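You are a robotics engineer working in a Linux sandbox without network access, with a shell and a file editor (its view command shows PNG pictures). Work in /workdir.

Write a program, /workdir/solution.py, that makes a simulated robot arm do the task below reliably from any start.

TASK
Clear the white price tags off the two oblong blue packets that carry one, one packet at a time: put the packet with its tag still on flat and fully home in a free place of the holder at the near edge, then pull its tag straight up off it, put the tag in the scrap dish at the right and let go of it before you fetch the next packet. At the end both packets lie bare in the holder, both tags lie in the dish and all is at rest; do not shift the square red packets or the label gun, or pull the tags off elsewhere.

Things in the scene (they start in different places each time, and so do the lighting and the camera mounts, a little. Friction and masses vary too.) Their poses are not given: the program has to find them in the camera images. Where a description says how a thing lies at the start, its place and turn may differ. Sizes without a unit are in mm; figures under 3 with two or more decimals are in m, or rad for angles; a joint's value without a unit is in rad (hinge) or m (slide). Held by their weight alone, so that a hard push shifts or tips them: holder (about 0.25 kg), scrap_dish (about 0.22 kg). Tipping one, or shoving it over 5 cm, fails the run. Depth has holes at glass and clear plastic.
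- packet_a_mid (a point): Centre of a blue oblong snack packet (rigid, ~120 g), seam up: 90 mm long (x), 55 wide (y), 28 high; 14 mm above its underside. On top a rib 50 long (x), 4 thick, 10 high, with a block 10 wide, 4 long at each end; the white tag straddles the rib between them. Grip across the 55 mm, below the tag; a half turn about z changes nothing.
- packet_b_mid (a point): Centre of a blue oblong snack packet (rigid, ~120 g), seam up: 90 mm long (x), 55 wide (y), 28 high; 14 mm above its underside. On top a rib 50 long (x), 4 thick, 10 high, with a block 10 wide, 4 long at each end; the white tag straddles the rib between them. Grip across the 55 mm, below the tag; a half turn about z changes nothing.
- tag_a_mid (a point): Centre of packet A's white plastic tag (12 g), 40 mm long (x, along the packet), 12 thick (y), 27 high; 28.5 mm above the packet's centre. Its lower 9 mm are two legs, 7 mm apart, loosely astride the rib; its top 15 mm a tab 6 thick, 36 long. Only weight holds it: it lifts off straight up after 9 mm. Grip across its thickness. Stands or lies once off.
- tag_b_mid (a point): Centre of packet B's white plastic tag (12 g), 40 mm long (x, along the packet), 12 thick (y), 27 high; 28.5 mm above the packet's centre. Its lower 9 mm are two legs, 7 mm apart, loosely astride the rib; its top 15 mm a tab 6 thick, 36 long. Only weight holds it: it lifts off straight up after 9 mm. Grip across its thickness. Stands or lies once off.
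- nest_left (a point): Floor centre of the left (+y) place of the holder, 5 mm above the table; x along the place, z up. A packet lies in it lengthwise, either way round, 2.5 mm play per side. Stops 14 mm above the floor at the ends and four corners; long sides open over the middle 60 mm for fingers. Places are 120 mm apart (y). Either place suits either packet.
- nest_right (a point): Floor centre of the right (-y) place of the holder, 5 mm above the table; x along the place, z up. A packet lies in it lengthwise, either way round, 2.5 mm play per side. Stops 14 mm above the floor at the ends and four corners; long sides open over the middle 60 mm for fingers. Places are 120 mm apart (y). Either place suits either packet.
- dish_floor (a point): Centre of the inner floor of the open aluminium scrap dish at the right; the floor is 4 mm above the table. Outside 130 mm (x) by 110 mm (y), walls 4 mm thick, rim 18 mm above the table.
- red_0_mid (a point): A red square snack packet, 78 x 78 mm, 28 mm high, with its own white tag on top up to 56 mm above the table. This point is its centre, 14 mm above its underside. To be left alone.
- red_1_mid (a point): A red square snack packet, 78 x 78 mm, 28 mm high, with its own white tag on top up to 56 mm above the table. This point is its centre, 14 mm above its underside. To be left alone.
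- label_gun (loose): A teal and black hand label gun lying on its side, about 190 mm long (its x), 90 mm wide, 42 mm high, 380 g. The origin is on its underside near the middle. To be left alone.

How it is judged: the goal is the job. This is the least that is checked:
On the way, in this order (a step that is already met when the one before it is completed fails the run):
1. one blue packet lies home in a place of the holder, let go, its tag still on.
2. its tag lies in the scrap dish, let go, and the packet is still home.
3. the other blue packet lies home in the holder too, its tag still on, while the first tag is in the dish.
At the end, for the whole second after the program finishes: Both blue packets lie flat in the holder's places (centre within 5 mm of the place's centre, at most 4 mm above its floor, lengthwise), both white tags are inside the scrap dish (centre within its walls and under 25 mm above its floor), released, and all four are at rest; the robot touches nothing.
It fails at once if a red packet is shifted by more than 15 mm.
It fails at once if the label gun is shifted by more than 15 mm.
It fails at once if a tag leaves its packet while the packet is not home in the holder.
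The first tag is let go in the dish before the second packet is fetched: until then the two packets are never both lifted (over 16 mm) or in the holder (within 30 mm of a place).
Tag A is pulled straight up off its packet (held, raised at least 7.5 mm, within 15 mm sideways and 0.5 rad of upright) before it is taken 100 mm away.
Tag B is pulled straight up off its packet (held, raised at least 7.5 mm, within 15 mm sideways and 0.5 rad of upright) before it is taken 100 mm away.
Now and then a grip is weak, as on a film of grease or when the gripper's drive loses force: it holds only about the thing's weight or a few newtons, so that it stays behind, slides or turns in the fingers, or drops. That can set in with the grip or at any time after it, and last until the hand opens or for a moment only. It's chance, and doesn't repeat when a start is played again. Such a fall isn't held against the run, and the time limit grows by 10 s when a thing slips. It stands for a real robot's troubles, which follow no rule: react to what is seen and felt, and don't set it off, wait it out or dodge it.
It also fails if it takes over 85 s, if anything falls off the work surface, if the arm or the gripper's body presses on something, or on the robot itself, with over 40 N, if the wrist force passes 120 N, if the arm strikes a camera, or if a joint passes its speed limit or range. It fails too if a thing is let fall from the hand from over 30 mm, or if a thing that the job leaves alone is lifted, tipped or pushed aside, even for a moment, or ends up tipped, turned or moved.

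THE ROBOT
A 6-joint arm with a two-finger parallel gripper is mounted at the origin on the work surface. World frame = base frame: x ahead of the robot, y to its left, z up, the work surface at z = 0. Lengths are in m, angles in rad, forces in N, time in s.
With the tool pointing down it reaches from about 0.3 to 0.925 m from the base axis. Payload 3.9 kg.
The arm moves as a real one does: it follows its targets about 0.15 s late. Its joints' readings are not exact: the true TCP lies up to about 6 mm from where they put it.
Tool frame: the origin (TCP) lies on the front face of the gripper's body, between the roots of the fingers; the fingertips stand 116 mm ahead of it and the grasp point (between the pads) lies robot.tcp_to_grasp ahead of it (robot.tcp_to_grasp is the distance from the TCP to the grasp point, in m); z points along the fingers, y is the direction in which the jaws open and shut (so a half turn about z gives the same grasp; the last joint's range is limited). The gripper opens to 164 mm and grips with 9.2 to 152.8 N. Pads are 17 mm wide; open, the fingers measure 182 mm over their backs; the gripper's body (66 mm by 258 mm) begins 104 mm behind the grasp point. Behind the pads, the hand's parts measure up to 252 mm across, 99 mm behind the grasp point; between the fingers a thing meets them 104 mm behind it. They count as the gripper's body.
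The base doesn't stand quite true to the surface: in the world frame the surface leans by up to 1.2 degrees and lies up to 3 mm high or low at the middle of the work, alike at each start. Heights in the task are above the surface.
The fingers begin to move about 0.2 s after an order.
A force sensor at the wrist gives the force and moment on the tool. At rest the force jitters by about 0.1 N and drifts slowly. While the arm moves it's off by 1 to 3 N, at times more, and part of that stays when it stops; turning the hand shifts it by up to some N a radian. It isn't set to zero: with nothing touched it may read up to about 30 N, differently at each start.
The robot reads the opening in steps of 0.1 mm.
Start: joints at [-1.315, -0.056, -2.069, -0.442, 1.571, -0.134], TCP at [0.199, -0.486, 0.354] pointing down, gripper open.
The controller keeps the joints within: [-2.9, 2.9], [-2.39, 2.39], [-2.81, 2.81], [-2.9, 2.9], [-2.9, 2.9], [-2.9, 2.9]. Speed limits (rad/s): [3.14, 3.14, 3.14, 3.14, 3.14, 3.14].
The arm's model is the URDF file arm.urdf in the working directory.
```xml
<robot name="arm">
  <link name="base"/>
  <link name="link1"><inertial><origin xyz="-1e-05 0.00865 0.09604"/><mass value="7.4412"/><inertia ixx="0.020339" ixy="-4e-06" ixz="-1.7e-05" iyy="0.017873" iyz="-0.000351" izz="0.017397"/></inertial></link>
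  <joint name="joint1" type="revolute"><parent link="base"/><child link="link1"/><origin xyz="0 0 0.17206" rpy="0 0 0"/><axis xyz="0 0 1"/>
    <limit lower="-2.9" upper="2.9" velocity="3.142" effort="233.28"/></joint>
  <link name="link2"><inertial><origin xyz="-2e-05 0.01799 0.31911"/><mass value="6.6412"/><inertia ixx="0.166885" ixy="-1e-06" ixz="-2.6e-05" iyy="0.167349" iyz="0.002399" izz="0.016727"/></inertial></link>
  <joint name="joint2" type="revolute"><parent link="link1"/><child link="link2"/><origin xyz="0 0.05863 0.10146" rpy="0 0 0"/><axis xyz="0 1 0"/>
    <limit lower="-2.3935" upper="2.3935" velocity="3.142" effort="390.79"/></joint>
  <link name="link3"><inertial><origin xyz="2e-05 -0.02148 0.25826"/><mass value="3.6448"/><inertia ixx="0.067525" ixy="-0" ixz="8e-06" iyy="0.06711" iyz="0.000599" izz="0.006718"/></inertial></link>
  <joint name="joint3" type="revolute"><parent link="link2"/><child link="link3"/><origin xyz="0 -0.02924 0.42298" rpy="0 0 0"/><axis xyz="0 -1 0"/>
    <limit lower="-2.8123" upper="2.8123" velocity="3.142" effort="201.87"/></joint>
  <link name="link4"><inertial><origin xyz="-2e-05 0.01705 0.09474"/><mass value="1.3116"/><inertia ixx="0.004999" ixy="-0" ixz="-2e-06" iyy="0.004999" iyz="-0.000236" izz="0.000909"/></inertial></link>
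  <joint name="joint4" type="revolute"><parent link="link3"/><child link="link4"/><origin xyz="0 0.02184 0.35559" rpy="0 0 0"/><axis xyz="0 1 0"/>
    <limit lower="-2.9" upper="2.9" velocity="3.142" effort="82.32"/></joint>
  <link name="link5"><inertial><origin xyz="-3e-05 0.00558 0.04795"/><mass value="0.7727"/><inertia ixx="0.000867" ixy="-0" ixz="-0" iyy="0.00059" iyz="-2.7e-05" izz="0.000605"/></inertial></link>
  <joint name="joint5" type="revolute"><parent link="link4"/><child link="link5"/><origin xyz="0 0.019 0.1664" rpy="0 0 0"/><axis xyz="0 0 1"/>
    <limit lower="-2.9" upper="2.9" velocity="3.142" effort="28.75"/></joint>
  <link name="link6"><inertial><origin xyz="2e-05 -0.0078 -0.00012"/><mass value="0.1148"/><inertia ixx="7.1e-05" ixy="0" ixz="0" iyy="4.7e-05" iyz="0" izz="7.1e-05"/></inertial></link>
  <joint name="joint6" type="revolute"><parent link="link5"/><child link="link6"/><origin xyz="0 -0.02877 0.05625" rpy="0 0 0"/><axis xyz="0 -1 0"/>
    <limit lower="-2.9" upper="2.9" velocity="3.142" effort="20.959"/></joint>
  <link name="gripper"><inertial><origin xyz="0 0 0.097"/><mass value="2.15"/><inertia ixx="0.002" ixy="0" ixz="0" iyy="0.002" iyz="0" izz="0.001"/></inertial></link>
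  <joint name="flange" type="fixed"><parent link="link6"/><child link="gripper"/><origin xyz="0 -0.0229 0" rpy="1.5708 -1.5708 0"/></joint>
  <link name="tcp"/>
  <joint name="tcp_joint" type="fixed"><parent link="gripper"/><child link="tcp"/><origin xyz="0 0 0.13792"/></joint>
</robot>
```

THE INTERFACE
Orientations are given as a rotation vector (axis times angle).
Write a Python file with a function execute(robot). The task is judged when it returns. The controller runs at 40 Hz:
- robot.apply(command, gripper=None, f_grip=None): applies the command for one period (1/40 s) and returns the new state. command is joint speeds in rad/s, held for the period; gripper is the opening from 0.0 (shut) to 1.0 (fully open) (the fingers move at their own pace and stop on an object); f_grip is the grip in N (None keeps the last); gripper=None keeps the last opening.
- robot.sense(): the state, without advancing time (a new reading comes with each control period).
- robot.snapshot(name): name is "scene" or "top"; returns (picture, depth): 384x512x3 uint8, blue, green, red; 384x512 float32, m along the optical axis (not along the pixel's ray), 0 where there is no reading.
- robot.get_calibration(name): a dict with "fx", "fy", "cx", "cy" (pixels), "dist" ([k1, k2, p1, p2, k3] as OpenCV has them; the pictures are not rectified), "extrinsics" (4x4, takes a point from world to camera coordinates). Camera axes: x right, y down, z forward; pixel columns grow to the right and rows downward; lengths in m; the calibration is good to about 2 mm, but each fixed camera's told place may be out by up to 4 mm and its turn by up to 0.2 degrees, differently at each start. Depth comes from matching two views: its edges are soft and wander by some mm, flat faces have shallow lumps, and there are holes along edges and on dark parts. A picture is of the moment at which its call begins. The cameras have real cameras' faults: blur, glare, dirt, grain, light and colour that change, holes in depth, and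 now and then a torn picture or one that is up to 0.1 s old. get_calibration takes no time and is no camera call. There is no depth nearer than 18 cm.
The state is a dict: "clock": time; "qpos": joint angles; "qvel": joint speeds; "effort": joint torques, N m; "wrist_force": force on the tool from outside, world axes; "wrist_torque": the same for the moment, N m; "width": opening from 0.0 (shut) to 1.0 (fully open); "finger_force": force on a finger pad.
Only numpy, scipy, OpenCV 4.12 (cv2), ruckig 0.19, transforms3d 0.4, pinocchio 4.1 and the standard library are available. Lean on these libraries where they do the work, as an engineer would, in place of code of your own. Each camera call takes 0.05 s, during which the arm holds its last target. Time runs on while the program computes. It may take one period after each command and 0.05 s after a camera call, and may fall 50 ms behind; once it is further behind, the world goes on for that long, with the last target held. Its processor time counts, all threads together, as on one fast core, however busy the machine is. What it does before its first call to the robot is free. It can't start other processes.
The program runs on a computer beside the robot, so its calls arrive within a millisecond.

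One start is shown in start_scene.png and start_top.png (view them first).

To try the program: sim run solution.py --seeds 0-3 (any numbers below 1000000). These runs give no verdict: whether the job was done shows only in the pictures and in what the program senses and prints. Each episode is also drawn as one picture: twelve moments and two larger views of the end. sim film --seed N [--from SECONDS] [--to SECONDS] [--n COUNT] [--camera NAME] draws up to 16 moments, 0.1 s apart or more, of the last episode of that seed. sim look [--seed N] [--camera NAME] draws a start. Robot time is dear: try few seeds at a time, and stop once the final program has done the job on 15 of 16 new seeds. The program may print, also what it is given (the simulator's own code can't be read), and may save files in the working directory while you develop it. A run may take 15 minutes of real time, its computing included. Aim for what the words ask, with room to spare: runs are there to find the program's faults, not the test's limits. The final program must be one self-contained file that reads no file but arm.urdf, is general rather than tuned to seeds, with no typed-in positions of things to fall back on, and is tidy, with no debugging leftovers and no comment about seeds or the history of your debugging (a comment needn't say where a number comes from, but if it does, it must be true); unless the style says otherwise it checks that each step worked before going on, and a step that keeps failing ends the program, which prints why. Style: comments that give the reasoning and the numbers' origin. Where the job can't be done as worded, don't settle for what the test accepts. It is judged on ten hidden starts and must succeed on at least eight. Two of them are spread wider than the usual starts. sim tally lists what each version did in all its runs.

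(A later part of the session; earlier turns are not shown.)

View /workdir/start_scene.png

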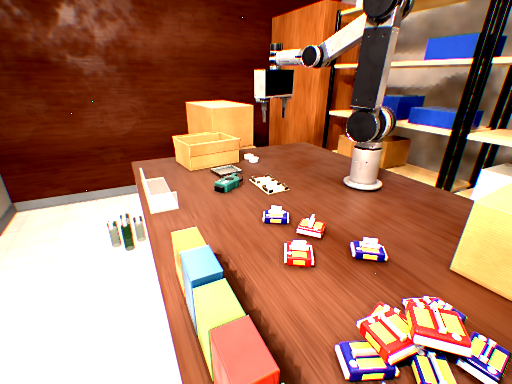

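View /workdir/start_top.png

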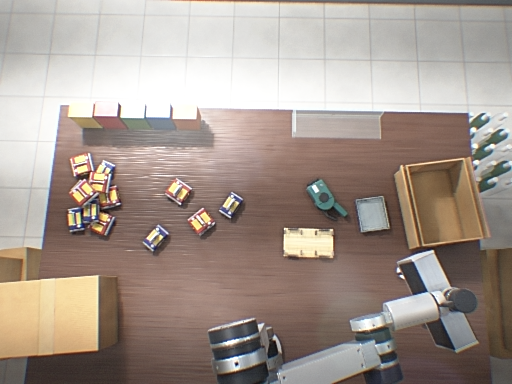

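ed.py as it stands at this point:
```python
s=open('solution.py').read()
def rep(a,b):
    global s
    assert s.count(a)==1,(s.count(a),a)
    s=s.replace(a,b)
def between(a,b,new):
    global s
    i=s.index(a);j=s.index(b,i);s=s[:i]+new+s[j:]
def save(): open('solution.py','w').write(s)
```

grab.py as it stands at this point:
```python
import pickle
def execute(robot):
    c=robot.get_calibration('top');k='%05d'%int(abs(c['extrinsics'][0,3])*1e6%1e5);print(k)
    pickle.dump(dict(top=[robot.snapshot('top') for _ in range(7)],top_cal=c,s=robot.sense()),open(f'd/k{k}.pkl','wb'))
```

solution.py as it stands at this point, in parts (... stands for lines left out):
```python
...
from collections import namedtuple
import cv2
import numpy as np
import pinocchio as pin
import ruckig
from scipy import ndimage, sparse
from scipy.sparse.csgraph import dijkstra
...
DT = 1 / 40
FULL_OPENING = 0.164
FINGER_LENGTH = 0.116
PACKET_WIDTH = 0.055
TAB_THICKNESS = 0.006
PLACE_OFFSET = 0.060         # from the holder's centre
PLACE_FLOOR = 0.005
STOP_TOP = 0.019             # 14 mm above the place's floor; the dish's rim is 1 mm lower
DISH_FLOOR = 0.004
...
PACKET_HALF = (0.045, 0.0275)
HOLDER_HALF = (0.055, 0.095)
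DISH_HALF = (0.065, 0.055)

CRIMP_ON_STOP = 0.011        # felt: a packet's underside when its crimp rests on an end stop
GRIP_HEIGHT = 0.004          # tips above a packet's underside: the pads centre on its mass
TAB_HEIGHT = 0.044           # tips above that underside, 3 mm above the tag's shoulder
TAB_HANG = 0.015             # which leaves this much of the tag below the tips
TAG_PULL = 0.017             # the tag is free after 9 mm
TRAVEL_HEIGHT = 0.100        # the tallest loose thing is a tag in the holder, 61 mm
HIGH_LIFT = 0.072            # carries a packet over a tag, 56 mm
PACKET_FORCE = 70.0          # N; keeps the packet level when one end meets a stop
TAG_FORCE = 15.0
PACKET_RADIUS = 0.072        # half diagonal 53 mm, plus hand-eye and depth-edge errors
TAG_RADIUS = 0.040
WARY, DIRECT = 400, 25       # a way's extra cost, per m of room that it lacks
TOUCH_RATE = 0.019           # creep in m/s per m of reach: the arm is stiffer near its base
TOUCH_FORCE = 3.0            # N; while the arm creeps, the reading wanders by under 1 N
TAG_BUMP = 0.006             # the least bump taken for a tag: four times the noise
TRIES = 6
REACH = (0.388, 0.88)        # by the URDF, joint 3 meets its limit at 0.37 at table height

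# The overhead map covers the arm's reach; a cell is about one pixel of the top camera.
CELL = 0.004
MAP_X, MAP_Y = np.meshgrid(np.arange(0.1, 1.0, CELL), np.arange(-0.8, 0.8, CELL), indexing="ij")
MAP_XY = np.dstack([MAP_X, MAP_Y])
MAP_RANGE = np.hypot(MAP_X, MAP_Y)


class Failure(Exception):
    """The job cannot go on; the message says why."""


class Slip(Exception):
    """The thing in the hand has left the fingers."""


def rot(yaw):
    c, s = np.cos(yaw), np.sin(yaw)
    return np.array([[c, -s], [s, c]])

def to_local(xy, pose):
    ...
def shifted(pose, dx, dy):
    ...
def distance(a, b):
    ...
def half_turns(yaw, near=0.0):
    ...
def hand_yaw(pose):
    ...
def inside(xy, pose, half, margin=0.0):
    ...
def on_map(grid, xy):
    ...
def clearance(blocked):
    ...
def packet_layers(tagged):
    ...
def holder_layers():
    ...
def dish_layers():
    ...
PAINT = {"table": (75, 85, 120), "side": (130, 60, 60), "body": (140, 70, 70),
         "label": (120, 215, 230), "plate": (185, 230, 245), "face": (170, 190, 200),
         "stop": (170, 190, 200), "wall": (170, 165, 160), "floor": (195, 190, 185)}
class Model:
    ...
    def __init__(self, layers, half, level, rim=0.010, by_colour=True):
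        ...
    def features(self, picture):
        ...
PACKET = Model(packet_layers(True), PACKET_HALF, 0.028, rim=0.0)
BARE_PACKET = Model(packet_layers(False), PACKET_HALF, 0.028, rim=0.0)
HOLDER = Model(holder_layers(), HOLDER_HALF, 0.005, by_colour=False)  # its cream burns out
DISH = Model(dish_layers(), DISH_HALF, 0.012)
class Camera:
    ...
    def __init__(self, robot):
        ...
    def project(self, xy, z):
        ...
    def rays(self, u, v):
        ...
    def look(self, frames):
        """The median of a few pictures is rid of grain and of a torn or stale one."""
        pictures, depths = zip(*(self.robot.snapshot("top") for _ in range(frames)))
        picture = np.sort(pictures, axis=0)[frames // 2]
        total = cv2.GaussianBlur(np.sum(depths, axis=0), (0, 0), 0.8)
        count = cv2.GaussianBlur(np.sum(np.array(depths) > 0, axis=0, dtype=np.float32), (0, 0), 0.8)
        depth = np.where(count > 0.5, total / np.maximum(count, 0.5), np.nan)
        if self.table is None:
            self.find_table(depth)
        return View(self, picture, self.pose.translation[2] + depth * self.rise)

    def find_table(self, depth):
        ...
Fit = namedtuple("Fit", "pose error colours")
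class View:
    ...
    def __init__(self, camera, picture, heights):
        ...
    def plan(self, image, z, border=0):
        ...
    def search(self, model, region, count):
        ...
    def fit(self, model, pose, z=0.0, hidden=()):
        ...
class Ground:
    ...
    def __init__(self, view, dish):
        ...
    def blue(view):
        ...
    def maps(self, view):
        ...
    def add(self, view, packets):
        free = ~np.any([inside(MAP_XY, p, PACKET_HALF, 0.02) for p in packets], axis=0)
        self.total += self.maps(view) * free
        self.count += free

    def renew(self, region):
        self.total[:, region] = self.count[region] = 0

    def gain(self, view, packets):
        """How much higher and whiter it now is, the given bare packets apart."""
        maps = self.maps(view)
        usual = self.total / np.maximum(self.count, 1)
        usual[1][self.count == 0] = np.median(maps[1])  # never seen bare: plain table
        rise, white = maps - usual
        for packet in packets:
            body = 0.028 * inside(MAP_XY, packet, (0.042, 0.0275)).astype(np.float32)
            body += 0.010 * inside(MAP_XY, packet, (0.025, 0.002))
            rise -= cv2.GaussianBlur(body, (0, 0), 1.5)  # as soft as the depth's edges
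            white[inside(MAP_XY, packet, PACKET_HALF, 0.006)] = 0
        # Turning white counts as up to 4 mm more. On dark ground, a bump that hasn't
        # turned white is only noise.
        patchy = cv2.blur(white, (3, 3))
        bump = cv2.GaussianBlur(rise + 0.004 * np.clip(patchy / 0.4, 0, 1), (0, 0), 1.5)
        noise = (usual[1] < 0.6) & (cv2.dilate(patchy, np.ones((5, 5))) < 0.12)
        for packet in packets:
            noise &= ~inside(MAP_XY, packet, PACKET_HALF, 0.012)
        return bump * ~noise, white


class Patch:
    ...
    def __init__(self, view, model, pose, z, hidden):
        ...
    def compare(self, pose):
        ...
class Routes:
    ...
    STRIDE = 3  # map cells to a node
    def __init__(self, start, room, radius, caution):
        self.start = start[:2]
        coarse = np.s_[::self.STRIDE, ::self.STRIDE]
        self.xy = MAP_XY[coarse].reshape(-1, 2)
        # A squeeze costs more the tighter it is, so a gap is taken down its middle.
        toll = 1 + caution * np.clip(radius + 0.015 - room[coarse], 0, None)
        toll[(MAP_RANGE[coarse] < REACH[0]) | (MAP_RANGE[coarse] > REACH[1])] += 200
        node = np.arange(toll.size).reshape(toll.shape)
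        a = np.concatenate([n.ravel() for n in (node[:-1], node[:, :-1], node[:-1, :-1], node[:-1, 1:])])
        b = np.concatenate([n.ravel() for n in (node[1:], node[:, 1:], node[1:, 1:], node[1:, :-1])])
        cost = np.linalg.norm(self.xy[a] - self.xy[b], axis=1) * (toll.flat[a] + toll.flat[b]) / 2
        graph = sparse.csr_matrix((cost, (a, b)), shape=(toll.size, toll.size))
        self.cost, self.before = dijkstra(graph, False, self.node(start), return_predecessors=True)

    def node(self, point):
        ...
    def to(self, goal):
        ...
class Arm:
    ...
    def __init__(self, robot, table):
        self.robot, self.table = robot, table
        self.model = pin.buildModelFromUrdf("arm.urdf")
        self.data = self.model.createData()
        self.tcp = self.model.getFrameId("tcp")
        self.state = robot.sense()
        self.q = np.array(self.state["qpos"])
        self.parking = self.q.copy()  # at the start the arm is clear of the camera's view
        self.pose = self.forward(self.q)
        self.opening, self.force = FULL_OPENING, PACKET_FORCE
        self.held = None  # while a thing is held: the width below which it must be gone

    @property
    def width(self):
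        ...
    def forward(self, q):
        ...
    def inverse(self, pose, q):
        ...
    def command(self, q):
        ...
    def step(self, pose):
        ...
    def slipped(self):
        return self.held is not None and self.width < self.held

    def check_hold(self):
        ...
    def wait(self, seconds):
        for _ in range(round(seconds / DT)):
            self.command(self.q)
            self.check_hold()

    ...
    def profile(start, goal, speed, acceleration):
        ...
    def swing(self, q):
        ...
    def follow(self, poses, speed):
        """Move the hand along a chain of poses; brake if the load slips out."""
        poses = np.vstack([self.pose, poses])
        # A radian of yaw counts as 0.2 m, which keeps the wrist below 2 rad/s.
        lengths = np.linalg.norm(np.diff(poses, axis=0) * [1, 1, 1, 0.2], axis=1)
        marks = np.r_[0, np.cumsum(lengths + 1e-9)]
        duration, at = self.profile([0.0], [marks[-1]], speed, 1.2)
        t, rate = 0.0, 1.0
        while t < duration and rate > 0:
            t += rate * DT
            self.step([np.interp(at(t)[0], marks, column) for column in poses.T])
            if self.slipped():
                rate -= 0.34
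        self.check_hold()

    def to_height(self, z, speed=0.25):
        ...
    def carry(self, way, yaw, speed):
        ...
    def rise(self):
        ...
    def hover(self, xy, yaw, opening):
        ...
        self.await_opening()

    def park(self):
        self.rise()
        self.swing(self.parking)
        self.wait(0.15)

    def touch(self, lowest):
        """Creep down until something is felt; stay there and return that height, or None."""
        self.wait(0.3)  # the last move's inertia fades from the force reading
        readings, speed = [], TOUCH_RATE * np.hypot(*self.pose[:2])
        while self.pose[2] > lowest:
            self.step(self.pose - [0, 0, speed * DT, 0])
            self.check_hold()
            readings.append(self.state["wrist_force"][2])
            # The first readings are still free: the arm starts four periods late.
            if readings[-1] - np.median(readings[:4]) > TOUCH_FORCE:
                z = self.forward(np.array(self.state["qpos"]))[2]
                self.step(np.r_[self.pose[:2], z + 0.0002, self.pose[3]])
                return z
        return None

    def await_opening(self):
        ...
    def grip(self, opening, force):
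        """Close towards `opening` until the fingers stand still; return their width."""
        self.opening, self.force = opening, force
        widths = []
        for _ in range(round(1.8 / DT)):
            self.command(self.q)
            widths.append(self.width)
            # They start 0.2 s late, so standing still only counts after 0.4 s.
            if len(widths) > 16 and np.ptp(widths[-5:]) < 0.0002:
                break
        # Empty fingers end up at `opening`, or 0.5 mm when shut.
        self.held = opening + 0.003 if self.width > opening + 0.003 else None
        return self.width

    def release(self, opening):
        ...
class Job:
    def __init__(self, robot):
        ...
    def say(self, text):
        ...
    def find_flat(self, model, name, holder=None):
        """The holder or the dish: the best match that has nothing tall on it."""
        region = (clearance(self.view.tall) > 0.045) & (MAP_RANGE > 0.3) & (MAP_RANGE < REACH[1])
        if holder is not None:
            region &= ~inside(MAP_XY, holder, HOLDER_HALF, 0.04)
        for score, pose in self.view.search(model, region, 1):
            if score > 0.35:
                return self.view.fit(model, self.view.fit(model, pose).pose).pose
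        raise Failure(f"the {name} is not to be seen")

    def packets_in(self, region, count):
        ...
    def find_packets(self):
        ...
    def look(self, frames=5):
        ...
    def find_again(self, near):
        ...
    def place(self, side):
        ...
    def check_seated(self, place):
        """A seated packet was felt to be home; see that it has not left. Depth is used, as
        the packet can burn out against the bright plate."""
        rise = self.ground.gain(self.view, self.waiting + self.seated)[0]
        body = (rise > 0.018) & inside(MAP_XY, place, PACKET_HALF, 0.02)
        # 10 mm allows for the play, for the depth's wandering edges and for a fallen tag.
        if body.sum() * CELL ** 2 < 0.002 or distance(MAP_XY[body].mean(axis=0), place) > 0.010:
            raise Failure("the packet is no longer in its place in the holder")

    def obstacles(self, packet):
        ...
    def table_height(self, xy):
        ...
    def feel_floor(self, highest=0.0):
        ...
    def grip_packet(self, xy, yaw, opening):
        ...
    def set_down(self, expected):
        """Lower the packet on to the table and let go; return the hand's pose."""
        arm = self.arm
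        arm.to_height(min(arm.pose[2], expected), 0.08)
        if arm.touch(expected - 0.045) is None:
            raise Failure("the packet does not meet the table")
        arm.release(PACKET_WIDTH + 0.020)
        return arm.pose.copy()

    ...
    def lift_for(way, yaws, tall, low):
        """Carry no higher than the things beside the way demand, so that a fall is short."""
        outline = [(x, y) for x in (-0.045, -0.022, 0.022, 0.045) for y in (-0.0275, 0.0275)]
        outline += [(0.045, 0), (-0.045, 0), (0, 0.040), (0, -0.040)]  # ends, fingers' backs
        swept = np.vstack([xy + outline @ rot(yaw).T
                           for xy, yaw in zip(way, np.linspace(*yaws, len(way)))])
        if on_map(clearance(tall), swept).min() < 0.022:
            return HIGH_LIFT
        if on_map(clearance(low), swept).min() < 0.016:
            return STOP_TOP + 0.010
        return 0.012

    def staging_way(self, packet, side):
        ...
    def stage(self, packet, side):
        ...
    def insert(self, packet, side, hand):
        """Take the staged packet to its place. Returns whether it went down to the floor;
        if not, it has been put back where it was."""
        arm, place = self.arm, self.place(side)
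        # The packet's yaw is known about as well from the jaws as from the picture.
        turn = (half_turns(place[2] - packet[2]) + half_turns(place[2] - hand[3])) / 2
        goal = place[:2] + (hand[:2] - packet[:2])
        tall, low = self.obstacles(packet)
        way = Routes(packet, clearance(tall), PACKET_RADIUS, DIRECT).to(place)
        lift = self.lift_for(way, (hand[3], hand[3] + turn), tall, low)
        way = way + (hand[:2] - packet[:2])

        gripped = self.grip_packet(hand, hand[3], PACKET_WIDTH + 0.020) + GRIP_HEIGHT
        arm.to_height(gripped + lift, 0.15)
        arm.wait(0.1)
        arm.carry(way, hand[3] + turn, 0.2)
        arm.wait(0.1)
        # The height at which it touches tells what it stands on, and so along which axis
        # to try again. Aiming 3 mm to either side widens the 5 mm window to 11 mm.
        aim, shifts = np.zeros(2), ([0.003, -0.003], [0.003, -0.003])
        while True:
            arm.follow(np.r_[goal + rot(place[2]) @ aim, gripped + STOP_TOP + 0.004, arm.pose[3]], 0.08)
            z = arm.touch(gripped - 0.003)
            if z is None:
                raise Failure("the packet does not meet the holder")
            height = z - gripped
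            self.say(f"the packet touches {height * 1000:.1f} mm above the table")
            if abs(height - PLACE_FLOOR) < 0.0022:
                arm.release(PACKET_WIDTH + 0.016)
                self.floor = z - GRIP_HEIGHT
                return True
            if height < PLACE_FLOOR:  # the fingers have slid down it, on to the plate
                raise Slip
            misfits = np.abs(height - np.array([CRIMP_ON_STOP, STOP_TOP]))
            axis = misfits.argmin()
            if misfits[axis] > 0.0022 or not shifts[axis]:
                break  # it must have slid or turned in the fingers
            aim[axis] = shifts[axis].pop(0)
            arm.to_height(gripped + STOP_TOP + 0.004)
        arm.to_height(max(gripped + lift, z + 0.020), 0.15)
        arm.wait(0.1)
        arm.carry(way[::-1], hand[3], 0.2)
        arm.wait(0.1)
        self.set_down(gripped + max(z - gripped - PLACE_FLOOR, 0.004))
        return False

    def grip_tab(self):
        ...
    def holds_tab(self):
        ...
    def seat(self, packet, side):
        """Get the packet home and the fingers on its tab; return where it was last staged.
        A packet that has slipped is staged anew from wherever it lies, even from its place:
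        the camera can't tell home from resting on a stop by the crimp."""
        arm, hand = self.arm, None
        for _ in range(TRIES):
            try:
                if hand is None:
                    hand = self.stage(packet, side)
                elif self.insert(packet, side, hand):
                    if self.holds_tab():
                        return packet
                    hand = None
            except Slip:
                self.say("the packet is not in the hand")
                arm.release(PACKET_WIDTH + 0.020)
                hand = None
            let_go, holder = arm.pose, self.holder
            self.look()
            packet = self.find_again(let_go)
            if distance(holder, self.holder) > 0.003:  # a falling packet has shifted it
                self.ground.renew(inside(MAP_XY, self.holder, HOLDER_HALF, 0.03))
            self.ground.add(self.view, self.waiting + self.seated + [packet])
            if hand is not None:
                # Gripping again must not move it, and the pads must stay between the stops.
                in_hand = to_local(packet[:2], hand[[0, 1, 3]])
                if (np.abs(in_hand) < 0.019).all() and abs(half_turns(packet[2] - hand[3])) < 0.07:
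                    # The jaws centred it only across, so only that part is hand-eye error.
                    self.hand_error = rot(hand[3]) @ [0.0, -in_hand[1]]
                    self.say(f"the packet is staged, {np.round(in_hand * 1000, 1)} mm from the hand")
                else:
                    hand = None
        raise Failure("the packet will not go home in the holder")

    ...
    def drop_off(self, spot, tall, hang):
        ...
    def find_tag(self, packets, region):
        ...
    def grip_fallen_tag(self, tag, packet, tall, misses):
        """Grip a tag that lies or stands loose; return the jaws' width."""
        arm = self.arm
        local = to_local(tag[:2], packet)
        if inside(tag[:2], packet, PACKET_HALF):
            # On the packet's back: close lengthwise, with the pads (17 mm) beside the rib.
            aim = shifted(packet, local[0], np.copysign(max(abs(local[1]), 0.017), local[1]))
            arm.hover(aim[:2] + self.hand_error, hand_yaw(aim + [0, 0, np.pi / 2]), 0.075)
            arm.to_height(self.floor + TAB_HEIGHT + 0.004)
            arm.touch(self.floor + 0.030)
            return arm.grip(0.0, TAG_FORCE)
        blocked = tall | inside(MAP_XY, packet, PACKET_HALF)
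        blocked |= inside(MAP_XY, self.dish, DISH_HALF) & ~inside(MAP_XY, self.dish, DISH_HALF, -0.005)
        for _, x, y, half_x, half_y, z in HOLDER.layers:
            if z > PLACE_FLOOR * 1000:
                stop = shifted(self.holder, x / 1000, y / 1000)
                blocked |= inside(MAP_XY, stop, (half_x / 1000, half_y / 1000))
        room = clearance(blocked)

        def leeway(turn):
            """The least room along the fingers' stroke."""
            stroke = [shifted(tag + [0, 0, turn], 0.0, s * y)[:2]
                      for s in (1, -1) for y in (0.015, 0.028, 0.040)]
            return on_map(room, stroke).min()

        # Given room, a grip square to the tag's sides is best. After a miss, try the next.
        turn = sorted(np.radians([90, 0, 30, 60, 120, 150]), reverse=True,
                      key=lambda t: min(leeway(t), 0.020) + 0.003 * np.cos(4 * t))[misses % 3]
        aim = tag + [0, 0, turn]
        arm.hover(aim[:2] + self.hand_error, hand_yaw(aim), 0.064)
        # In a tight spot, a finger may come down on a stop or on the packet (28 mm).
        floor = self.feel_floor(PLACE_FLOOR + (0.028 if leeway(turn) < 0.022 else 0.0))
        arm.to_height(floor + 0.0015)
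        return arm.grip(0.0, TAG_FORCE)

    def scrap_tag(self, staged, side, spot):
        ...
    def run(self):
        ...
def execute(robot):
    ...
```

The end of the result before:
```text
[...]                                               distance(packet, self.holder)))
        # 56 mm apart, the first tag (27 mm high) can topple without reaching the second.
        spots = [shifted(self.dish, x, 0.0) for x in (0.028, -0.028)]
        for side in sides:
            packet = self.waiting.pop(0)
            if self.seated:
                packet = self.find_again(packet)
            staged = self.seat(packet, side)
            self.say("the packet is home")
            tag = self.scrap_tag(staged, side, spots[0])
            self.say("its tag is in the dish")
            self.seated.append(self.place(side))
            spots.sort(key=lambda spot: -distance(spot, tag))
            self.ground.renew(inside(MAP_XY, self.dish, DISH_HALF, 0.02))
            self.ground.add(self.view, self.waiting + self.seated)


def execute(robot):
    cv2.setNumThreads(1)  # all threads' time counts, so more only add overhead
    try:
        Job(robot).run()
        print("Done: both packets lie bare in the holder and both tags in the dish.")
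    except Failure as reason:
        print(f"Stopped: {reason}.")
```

```bash
cd /workdir; python3 - <<'E'
from ed import *
between("    def touch(self, lowest):","            self.check_hold()\n            readings",'''    def touch(self, lowest, expected=np.inf):
        """Creep down until something is felt; stay there and return that height, or None.
        Well above the height `expected`, where only a slipped load can touch, go faster."""
        self.wait(0.3)  # the last move's inertia fades from the force reading
        readings, creep = [], TOUCH_RATE * np.hypot(*self.pose[:2])
        while self.pose[2] > lowest:
            speed = creep * (2.5 if self.pose[2] > expected else 1.0)
            self.step(self.pose - [0, 0, speed * DT, 0])
''')
rep('''        return self.held is not None and self.width < self.held
''','''        """The load has left the fingers, or has slid so far that it drags on something."""
        if self.held is None:
            return False
        drag = np.linalg.norm(self.state["wrist_force"] - self.force_at_grip)
        return self.width < self.held or drag > DRAG_FORCE
''')
rep("        self.held = None  # while a thing is held: the width below which it must be gone\n","        self.held = None  # while a thing is held: the width below which it must be gone\n        self.force_at_grip = None\n")
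rep("        return self.width\n\n    def release","        self.force_at_grip = np.array(self.state[\"wrist_force\"])\n        return self.width\n\n    def release")
rep("TAG_BUMP = ","DRAG_FORCE = 40.0            # N; more than a touch gives, and far below the wrist's 120\nTAG_BUMP = ")
rep("HIGH_LIFT = 0.072            # carries a packet over a tag, 56 mm\n",'''# A packet can slide about 20 mm down the fingers and yet be held, so it is carried that
# much higher than what it passes over: stops and rim, or a tag (56 mm).
SLIDE = 0.020
LOW_LIFT, MID_LIFT, HIGH_LIFT = 0.012, STOP_TOP + SLIDE, 0.058 + SLIDE
''')
rep("            return STOP_TOP + 0.010\n        return 0.012","            return MID_LIFT\n        return LOW_LIFT")
rep('''        arm.to_height(min(arm.pose[2], expected), 0.08)
        if arm.touch(expected - 0.045) is None:''','''        arm.to_height(min(arm.pose[2], expected + SLIDE + 0.005), 0.15)
        if arm.touch(expected - 0.045, expected) is None:''')
rep('''            arm.follow(np.r_[goal + rot(place[2]) @ aim, gripped + STOP_TOP + 0.004, arm.pose[3]], 0.08)
            z = arm.touch(gripped - 0.003)
''','''            above = min(arm.pose[2], gripped + MID_LIFT)
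            arm.follow(np.r_[goal + rot(place[2]) @ aim, above, arm.pose[3]], 0.15)
            z = arm.touch(gripped - 0.003, gripped + STOP_TOP + 0.002)
''')
rep("self.set_down(gripped + max(z - gripped - PLACE_FLOOR, 0.004))","self.set_down(max(z - PLACE_FLOOR, gripped) + 0.002)")
rep("arm.to_height(max(gripped + lift, z + 0.020), 0.15)","arm.to_height(max(gripped + lift, z + STOP_TOP), 0.15)")
rep('''    def gain(self, view, packets):''','''    def usual(self):
        return self.total / np.maximum(self.count, 1)

    def gain(self, view, packets):''')
rep('''        maps = self.maps(view)
        usual = self.total / np.maximum(self.count, 1)
''','''        maps, usual = self.maps(view), self.usual()
''')
rep("rise = self.ground.gain(self.view, self.waiting + self.seated)[0]","rise = self.view.height - self.ground.usual()[0]")
rep('''        region = (clearance(self.view.tall) > 0.045) & (MAP_RANGE > 0.3) & (MAP_RANGE < REACH[1])
''','''        region = clearance(np.abs(self.view.height) > 0.025) > 0.045
        region &= (MAP_RANGE > 0.3) & (MAP_RANGE < REACH[1])
''')
rep('''        count = cv2.GaussianBlur(np.sum(np.array(depths) > 0, axis=0, dtype=np.float32), (0, 0), 0.8)
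''','''        count = np.count_nonzero(depths, axis=0).astype(np.float32)
        count = cv2.GaussianBlur(count, (0, 0), 0.8)
''')
between("        a = np.concatenate([n.ravel()","        cost = np.linalg",'''        neighbours = [(node[:-1], node[1:]), (node[:, :-1], node[:, 1:]),
                      (node[:-1, :-1], node[1:, 1:]), (node[:-1, 1:], node[1:, :-1])]
        a, b = np.hstack([np.reshape(pair, (2, -1)) for pair in neighbours])
''')
rep('''self.say(f"the packet is staged, {np.round(in_hand * 1000, 1)} mm from the hand")''','''self.say("the packet lies ready beside the holder")''')
rep('''        blocked |= inside(MAP_XY, self.dish, DISH_HALF) & ~inside(MAP_XY, self.dish, DISH_HALF, -0.005)
''','''        blocked |= (inside(MAP_XY, self.dish, DISH_HALF)
                    & ~inside(MAP_XY, self.dish, DISH_HALF, -0.005))
''')
rep('''    """The thing in the hand has left the fingers."""''','''    """The thing is not, or no longer, properly in the fingers."""''')
save()
E
sed -i 's/_st\[.until.\]=t+.25;_st\[.w.\]=self.width+.002/_st["until"]=t+DUR;_st["w"]=self.width+.002/' force.py
mk(){ (cat solution.py tail.py; echo "FAULTS=$2; OFFS=$3; DUR=$4"; cat force.py) > $1; }
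mk f1.py "[('stage',1,1.3),('insert',1,0.8)]" "[]" 0.06; mk f2.py "[('stage',1,2.0),('drop_off',1,0.72)]" "[]" 0.25; sed -i 's/^        return LOW_LIFT$/        return HIGH_LIFT/;s/^            return MID_LIFT$/            return HIGH_LIFT if len(way)>14 else MID_LIFT/' f2.py
sim run f1.py --seeds 10; sim run f2.py --seeds 18
```

```text
seed 10: ran (83.65 s, 2.38 s of it while the program computed)
  peaks (forces smoothed over 0.04 s; joint_speed as a share of its limit): {'wrist_N': 32.83, 'joint_speed': 0.67}
  printed:
           [dev] lift 0.039
           [dev] floor -3.6 expected 0.0 +-16.0 0.0
           [dev] forced drop at 8.0
      8.3 s  the packet is not in the hand
           [dev] packet [0.5876 0.0682 0.5051] holder moved [ 0.  0. -0.] rel [145. 144.] 37.3deg
           [dev] lift 0.039
           [dev] floor -3.2 expected -3.6 +-4.7 0.0
           [dev] packet [ 0.411  -0.2237 -0.1429] holder moved [-0. -0.  0.] rel [  13. -171.] 0.1deg
     21.9 s  the packet lies ready beside the holder
           [dev] aim error (0, 0)
           [dev] floor -2.3 expected -3.2 +-7.1 0.0
           [dev] forced drop at 26.2
     26.4 s  the packet is not in the hand
           [dev] packet [ 0.4123 -0.2059 -0.1428] holder moved [ 0.  0. -0.] rel [  11. -153.] 0.1deg
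           [dev] lift 0.012
           [dev] floor -2.3 expected -2.3 +-3.2 0.019
           [dev] packet [ 0.4119 -0.2239 -0.1464] holder moved [-0. -0. -0.] rel [  13. -171.] -0.0deg
     38.8 s  the packet lies ready beside the holder
           [dev] aim error (0, 0)
           [dev] floor -2.3 expected -2.3 +-3.0 0.0
     46.8 s  the packet touches 5.0 mm above the table
     48.6 s  the packet is home
           [dev] bump 11.4 [ 0.516 -0.35   1.751] in dish [32.  7.] packet resid 4.3 bare fit err 1.2 0.3 0.2deg
     54.9 s  its tag is in the dish
           [dev] packet [0.4505 0.3516 1.3133] holder moved [ 0.   1.2 -0.1] rel [-32. 403.] 83.7deg
           [dev] lift 0.012
           [dev] floor -3.8 expected -3.6 +-6.0 0.0
           [dev] packet [ 0.4472  0.1147 -0.1433] holder moved [-0.  -0.1  0. ] rel [ -1. 168.] 0.2deg
     65.4 s  the packet lies ready beside the holder
           [dev] aim error (0, 0)
           [dev] floor -3.0 expected -3.2 +-4.8 0.0
     73.9 s  the packet touches 5.3 mm above the table
     75.7 s  the packet is home
           [dev] bump 7.6 [ 0.455 -0.366  1.594] in dish [-30.  -1.] packet resid 4.5 bare fit err 0.4 -1.4 0.5deg
     82.3 s  its tag is in the dish
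    Done: both packets lie bare in the holder and both tags in the dish.
    key 05832 peak at 58.3
seed 10 drawn, picture: /workdir/pics/film_49_10.png
1 run
seed 18: ran (74.29 s, 2.27 s of it while the program computed)
  peaks (forces smoothed over 0.04 s; joint_speed as a share of its limit): {'wrist_N': 35.78, 'joint_speed': 0.67}
  printed:
           [dev] lift 0.078
           [dev] floor 6.5 expected 0.0 +-16.0 0.0
           [dev] forced drop at 7.9
      8.3 s  the packet is not in the hand
           [dev] packet [ 0.5412 -0.0792 -0.4589] holder moved [ 0. -0. -0.] rel [121. 135.] -16.6deg
           [dev] lift 0.078
           [dev] floor 6.5 expected 6.5 +-6.4 0.0
           [dev] packet [ 0.3772 -0.3555 -0.152 ] holder moved [-0. -0.  0.] rel [   6. -165.] 1.0deg
     21.7 s  the packet lies ready beside the holder
           [dev] aim error (0, 0)
           [dev] floor 7.2 expected 6.5 +-6.9 0.0
     29.7 s  the packet touches 5.2 mm above the table
     31.5 s  the packet is home
           [dev] forced drop at 32.2
     32.6 s  the tag has slipped from the fingers
           [dev] bump 1.8 [ 0.462 -0.429 -2.772] in dish [-54. -21.] packet resid 9.8 bare fit err 0.8 0.8 -0.6deg
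           [dev] bump 3.0 [ 0.506 -0.201 -2.486] in dish [ -3. 206.] packet resid 9.8 bare fit err 0.8 0.8 -0.6deg
     35.1 s  feeling for the tag on the packet
           [dev] bump 8.9 [ 0.552 -0.405  1.914] in dish [37.  0.] packet resid 5.7 bare fit err 1.0 0.7 -0.5deg
     43.6 s  its tag is in the dish
           [dev] packet [0.5207 0.4149 0.3948] holder moved [-0.7  0.4 -0.7] rel [ 10. 619.] 33.1deg
           [dev] lift 0.078
           [dev] floor 6.0 expected 6.5 +-5.6 0.0
           [dev] packet [ 0.4103 -0.017  -0.1654] holder moved [ 0. -0.  0.] rel [-20. 174.] 0.9deg
     56.5 s  the packet lies ready beside the holder
           [dev] aim error (0, 0)
           [dev] floor 7.4 expected 6.5 +-4.7 0.0
     64.9 s  the packet touches 5.0 mm above the table
     66.6 s  the packet is home
           [dev] bump 9.4 [ 0.493 -0.407  1.597] in dish [-22.   0.] packet resid 4.1 bare fit err 1.0 -0.3 1.4deg
     73.0 s  its tag is in the dish
    Done: both packets lie bare in the holder and both tags in the dish.
    key 21347 peak at 13.4
seed 18 drawn, picture: /workdir/pics/film_50_18.png
1 run
```

```bash
cd /workdir; mk(){ (cat solution.py tail.py; echo "FAULTS=$2; OFFS=$3; DUR=$4"; cat force.py) > $1; }
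mk f1.py "[('drop_off',1,0.85),('drop_off',3,0.78)]" "[]" 0.25; cat >> f1.py <<'E'
_g=Arm.grip; _n=[0]
def _grip(self,o,f):
    _n[0]+=1
    if _n[0]==2: self.to_height(self.pose[2]+.015); self.wait(.2)
    return _g(self,o,f)
Arm.grip=_grip
E
sim run f1.py --seeds 13
```

```text
seed 13: stopped at 85.00 s: out of time (85.0 s, 2.19 s of it while the program computed)
  peaks (forces smoothed over 0.04 s; joint_speed as a share of its limit): {'wrist_N': 30.41, 'joint_speed': 0.67}
  printed:
           [dev] lift 0.039
           [dev] floor -1.4 expected 0.0 +-16.0 0.0
           [dev] packet [ 0.368  -0.1515 -0.0918] holder moved [ 0.  0. -0.] rel [-116. -123.] 0.2deg
     14.7 s  the packet lies ready beside the holder
           [dev] aim error (0, 0)
           [dev] floor 0.3 expected -1.4 +-7.8 0.0
     22.0 s  the packet touches 19.1 mm above the table
     23.3 s  the packet touches 19.1 mm above the table
     24.6 s  the packet touches 19.1 mm above the table
           [dev] packet [ 0.3678 -0.1516 -0.09  ] holder moved [0.4 0.7 0.3] rel [-117. -123.] -0.0deg
     30.4 s  the packet lies ready beside the holder
           [dev] aim error (0, 0)
           [dev] floor 0.3 expected 0.3 +-3.0 0.0
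     38.4 s  the packet touches 4.0 mm above the table
     40.1 s  the packet is home
           [dev] forced drop at 41.0
     41.4 s  the tag has slipped from the fingers
           [dev] bump 4.0 [ 0.498 -0.171  3.078] in dish [-18.  72.] packet resid 10.6 bare fit err 0.8 1.2 0.1deg
           [dev] bump 10.4 [ 0.499 -0.169  3.11 ] in dish [-18.  74.] packet resid 10.6 bare fit err 0.8 1.2 0.1deg
     44.0 s  picking the tag up at [ 0.499 -0.169  3.11 ]
           [dev] floor -0.9 expected 0.3 +-4.6 0.033
           [dev] bump 9.5 [ 0.523 -0.251  3.102] in dish [22. -2.] packet resid 9.8 bare fit err 0.8 1.2 0.1deg
     57.1 s  its tag is in the dish
           [dev] packet [0.4948 0.4449 1.3973] holder moved [0.1 0.6 0.2] rel [-43. 482.] 85.0deg
           [dev] lift 0.012
           [dev] floor -1.2 expected -1.4 +-6.5 0.0
           [dev] packet [ 0.4961  0.14   -0.0954] holder moved [-0.  0.  0.] rel [-15. 178.] -0.5deg
     67.7 s  the packet lies ready beside the holder
           [dev] aim error (0, 0)
           [dev] floor -1.1 expected -1.4 +-4.3 0.0
     75.8 s  the packet touches 5.0 mm above the table
     77.6 s  the packet is home
           [dev] forced drop at 78.4
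     78.8 s  the tag has slipped from the fingers
           [dev] bump 2.3 [ 0.468 -0.21  -2.664] in dish [-41.  27.] packet resid 15.2 bare fit err 1.3 -0.8 0.2deg
           [dev] bump 7.9 [ 0.513 -0.005  3.139] in dish [-37. 237.] packet resid 15.2 bare fit err 1.3 -0.8 0.2deg
     81.6 s  picking the tag up at [ 0.513 -0.005  3.139]
seed 13 drawn, picture: /workdir/pics/film_51_13.png
1 run
```

```bash
cd /workdir; python3 - <<'E'
from ed import *
rep("abs(height - PLACE_FLOOR) < 0.0022:","abs(height - PLACE_FLOOR) < 0.0026:  # the table leans a little over the hop")
rep("# much higher than what it passes over: stops and rim, or a tag (56 mm).","# much higher than what it passes over: stops and rim, or a tag (56 mm). Over bare table it\n# stays low enough to remain between the fingers if it does slip.")
rep("# The first readings are still free: the arm starts four periods late.","# The first readings give the zero: the lagging arm has hardly moved yet.")
save()
import glob,pickle
print({tuple(pickle.load(open(f,'rb'))['top_cal']['dist'].tolist()) for f in glob.glob('d/*.pkl')})
E
sed -n '1,62p' solution.py; sim run solution.py --seeds 100-103
```

```text
{(0.0, 0.0, 0.0, 0.0, 0.0)}
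"""Seat two tagged packets in the holder, pull their tags and put these in the dish.

Camera and arm together may be out by a centimetre; a place has 2.5 mm of play. So each
packet is first set down beside the holder. One picture then shows both packet and place,
and the hand grips again at the very pose at which it let go and moves by their difference,
in which those errors cancel. All heights that matter are found by touch.

Lengths are in m, except in the picture models (mm). Everything is reckoned in the frame of
the table (z = 0 on it). A thing's pose is (x, y, yaw). The hand's pose is (x, y, z, yaw)
of the fingertips, pointing down; its jaws close across the direction yaw.
"""
from collections import namedtuple

import cv2
import numpy as np
import pinocchio as pin
import ruckig
from scipy import ndimage, sparse
from scipy.sparse.csgraph import dijkstra

# From the task description.
DT = 1 / 40
FULL_OPENING = 0.164
FINGER_LENGTH = 0.116
PACKET_WIDTH = 0.055
TAB_THICKNESS = 0.006
PLACE_OFFSET = 0.060         # from the holder's centre
PLACE_FLOOR = 0.005
STOP_TOP = 0.019             # 14 mm above the place's floor; the dish's rim is 1 mm lower
DISH_FLOOR = 0.004

# Half sizes of the footprints. The holder's was measured in the top camera's pictures.
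PACKET_HALF = (0.045, 0.0275)
HOLDER_HALF = (0.055, 0.095)
DISH_HALF = (0.065, 0.055)

CRIMP_ON_STOP = 0.011        # felt: a packet's underside when its crimp rests on an end stop
GRIP_HEIGHT = 0.004          # tips above a packet's underside: the pads centre on its mass
TAB_HEIGHT = 0.044           # tips above that underside, 3 mm above the tag's shoulder
TAB_HANG = 0.015             # which leaves this much of the tag below the tips
TAG_PULL = 0.017             # the tag is free after 9 mm
TRAVEL_HEIGHT = 0.100        # the tallest loose thing is a tag in the holder, 61 mm
# A packet can slide about 20 mm down the fingers and yet be held, so it is carried that
# much higher than what it passes over: stops and rim, or a tag (56 mm). Over bare table it
# stays low enough to remain between the fingers if it does slip.
SLIDE = 0.020
LOW_LIFT, MID_LIFT, HIGH_LIFT = 0.012, STOP_TOP + SLIDE, 0.058 + SLIDE
PACKET_FORCE = 70.0          # N; keeps the packet level when one end meets a stop
TAG_FORCE = 15.0
PACKET_RADIUS = 0.072        # half diagonal 53 mm, plus hand-eye and depth-edge errors
TAG_RADIUS = 0.040
WARY, DIRECT = 400, 25       # a way's extra cost, per m of room that it lacks
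TOUCH_RATE = 0.019           # creep in m/s per m of reach: the arm is stiffer near its base
TOUCH_FORCE = 3.0            # N; while the arm creeps, the reading wanders by under 1 N
DRAG_FORCE = 40.0            # N; more than a touch gives, and far below the wrist's 120
TAG_BUMP = 0.006             # the least bump taken for a tag: four times the noise
TRIES = 6
REACH = (0.388, 0.88)        # by the URDF, joint 3 meets its limit at 0.37 at table height

# The overhead map covers the arm's reach; a cell is about one pixel of the top camera.
CELL = 0.004
MAP_X, MAP_Y = np.meshgrid(np.arange(0.1, 1.0, CELL), np.arange(-0.8, 0.8, CELL), indexing="ij")
seed 100: ran (58.15 s, 1.68 s of it while the program computed)
  peaks (forces smoothed over 0.04 s; joint_speed as a share of its limit): {'wrist_N': 28.89, 'joint_speed': 0.67}
  printed:
     12.7 s  the packet lies ready beside the holder
     21.4 s  the packet touches 4.8 mm above the table
     23.2 s  the packet is home
     29.6 s  its tag is in the dish
     39.4 s  the packet lies ready beside the holder
     47.8 s  the packet touches 4.9 mm above the table
     49.5 s  the packet is home
     56.9 s  its tag is in the dish
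    Done: both packets lie bare in the holder and both tags in the dish.
seed 101: ran (54.55 s, 1.52 s of it while the program computed)
  peaks (forces smoothed over 0.04 s; joint_speed as a share of its limit): {'wrist_N': 31.49, 'joint_speed': 0.67}
  printed:
     10.5 s  the packet lies ready beside the holder
     18.3 s  the packet touches 5.4 mm above the table
     20.1 s  the packet is home
     26.7 s  its tag is in the dish
     36.4 s  the packet lies ready beside the holder
     44.4 s  the packet touches 4.9 mm above the table
     46.1 s  the packet is home
     53.2 s  its tag is in the dish
    Done: both packets lie bare in the holder and both tags in the dish.
seed 102: stopped at 27.25 s: the arm or the gripper's body pressed on something with over 40 N (gripper body/arm wrist3 on carton_right_c0) (27.25 s, 1.51 s of it while the program computed)
  peaks (forces smoothed over 0.04 s; joint_speed as a share of its limit): {'wrist_N': 43.95, 'joint_speed': 0.67}
  printed:
     15.2 s  the packet lies ready beside the holder
     22.9 s  the packet touches 5.0 mm above the table
     24.7 s  the packet is home
seed 103: ran (58.58 s, 1.65 s of it while the program computed)
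  peaks (forces smoothed over 0.04 s; joint_speed as a share of its limit): {'wrist_N': 31.8, 'joint_speed': 0.67}
  printed:
     13.7 s  the packet lies ready beside the holder
     21.8 s  the packet touches 3.8 mm above the table
     23.5 s  the packet is home
     29.9 s  its tag is in the dish
     40.7 s  the packet lies ready beside the holder
     48.9 s  the packet touches 5.2 mm above the table
     50.6 s  the packet is home
     57.3 s  its tag is in the dish
    Done: both packets lie bare in the holder and both tags in the dish.
seed 100 drawn, picture: /workdir/pics/film_55_100.png
seed 101 drawn, picture: /workdir/pics/film_55_101.png
seed 102 drawn, picture: /workdir/pics/film_55_102.png
seed 103 drawn, picture: /workdir/pics/film_55_103.png
4 run
```

View /workdir/pics/film_55_102.png

```bash
cd /workdir; sim run grab.py --seeds 102 | tail -2
```

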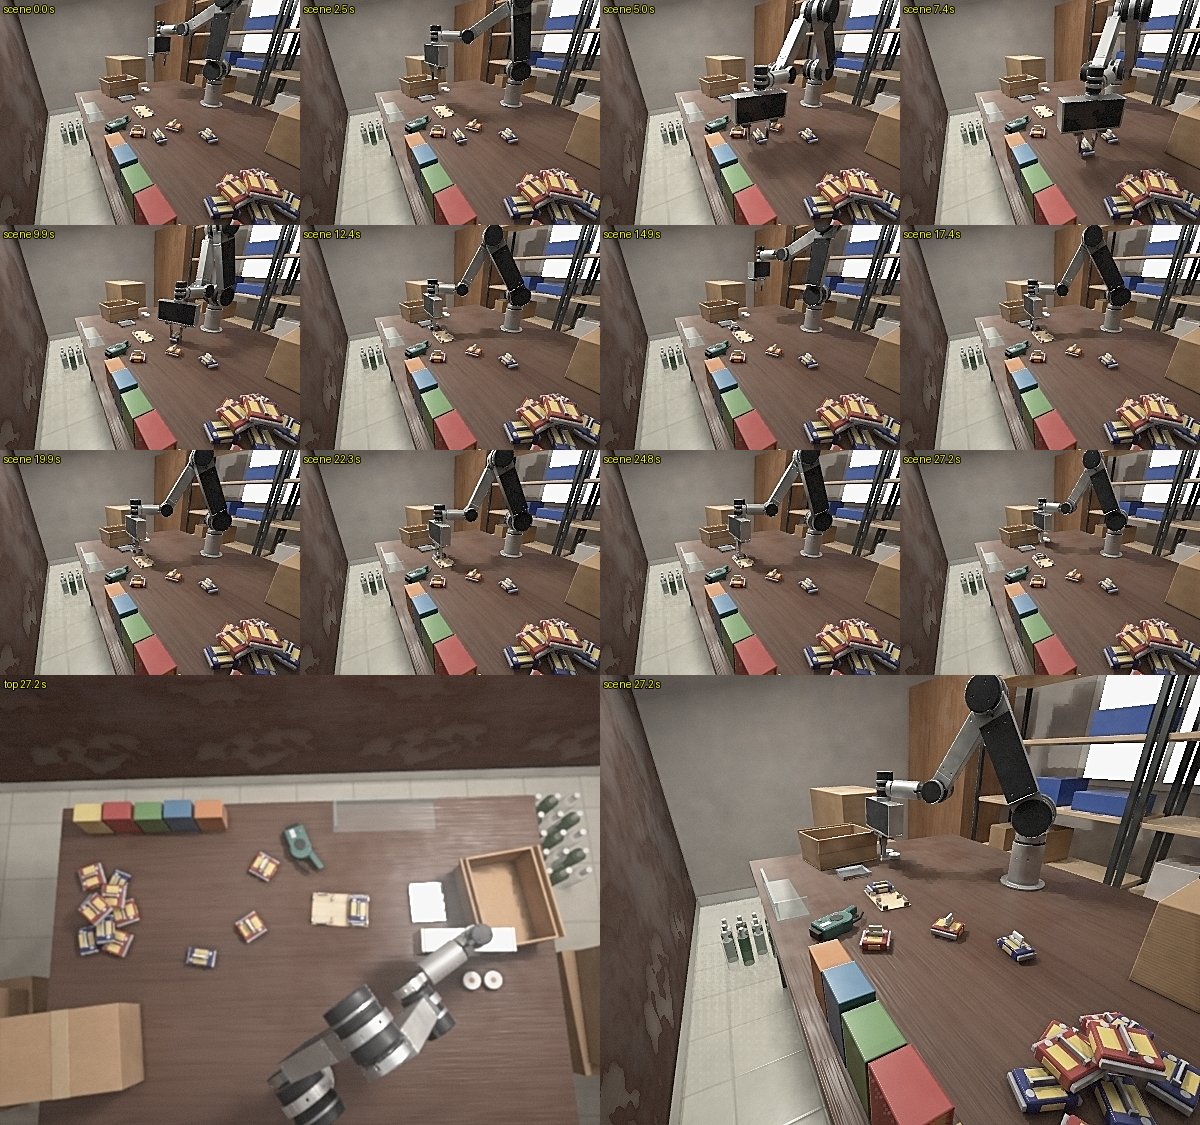

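```text
    25581
1 run
```

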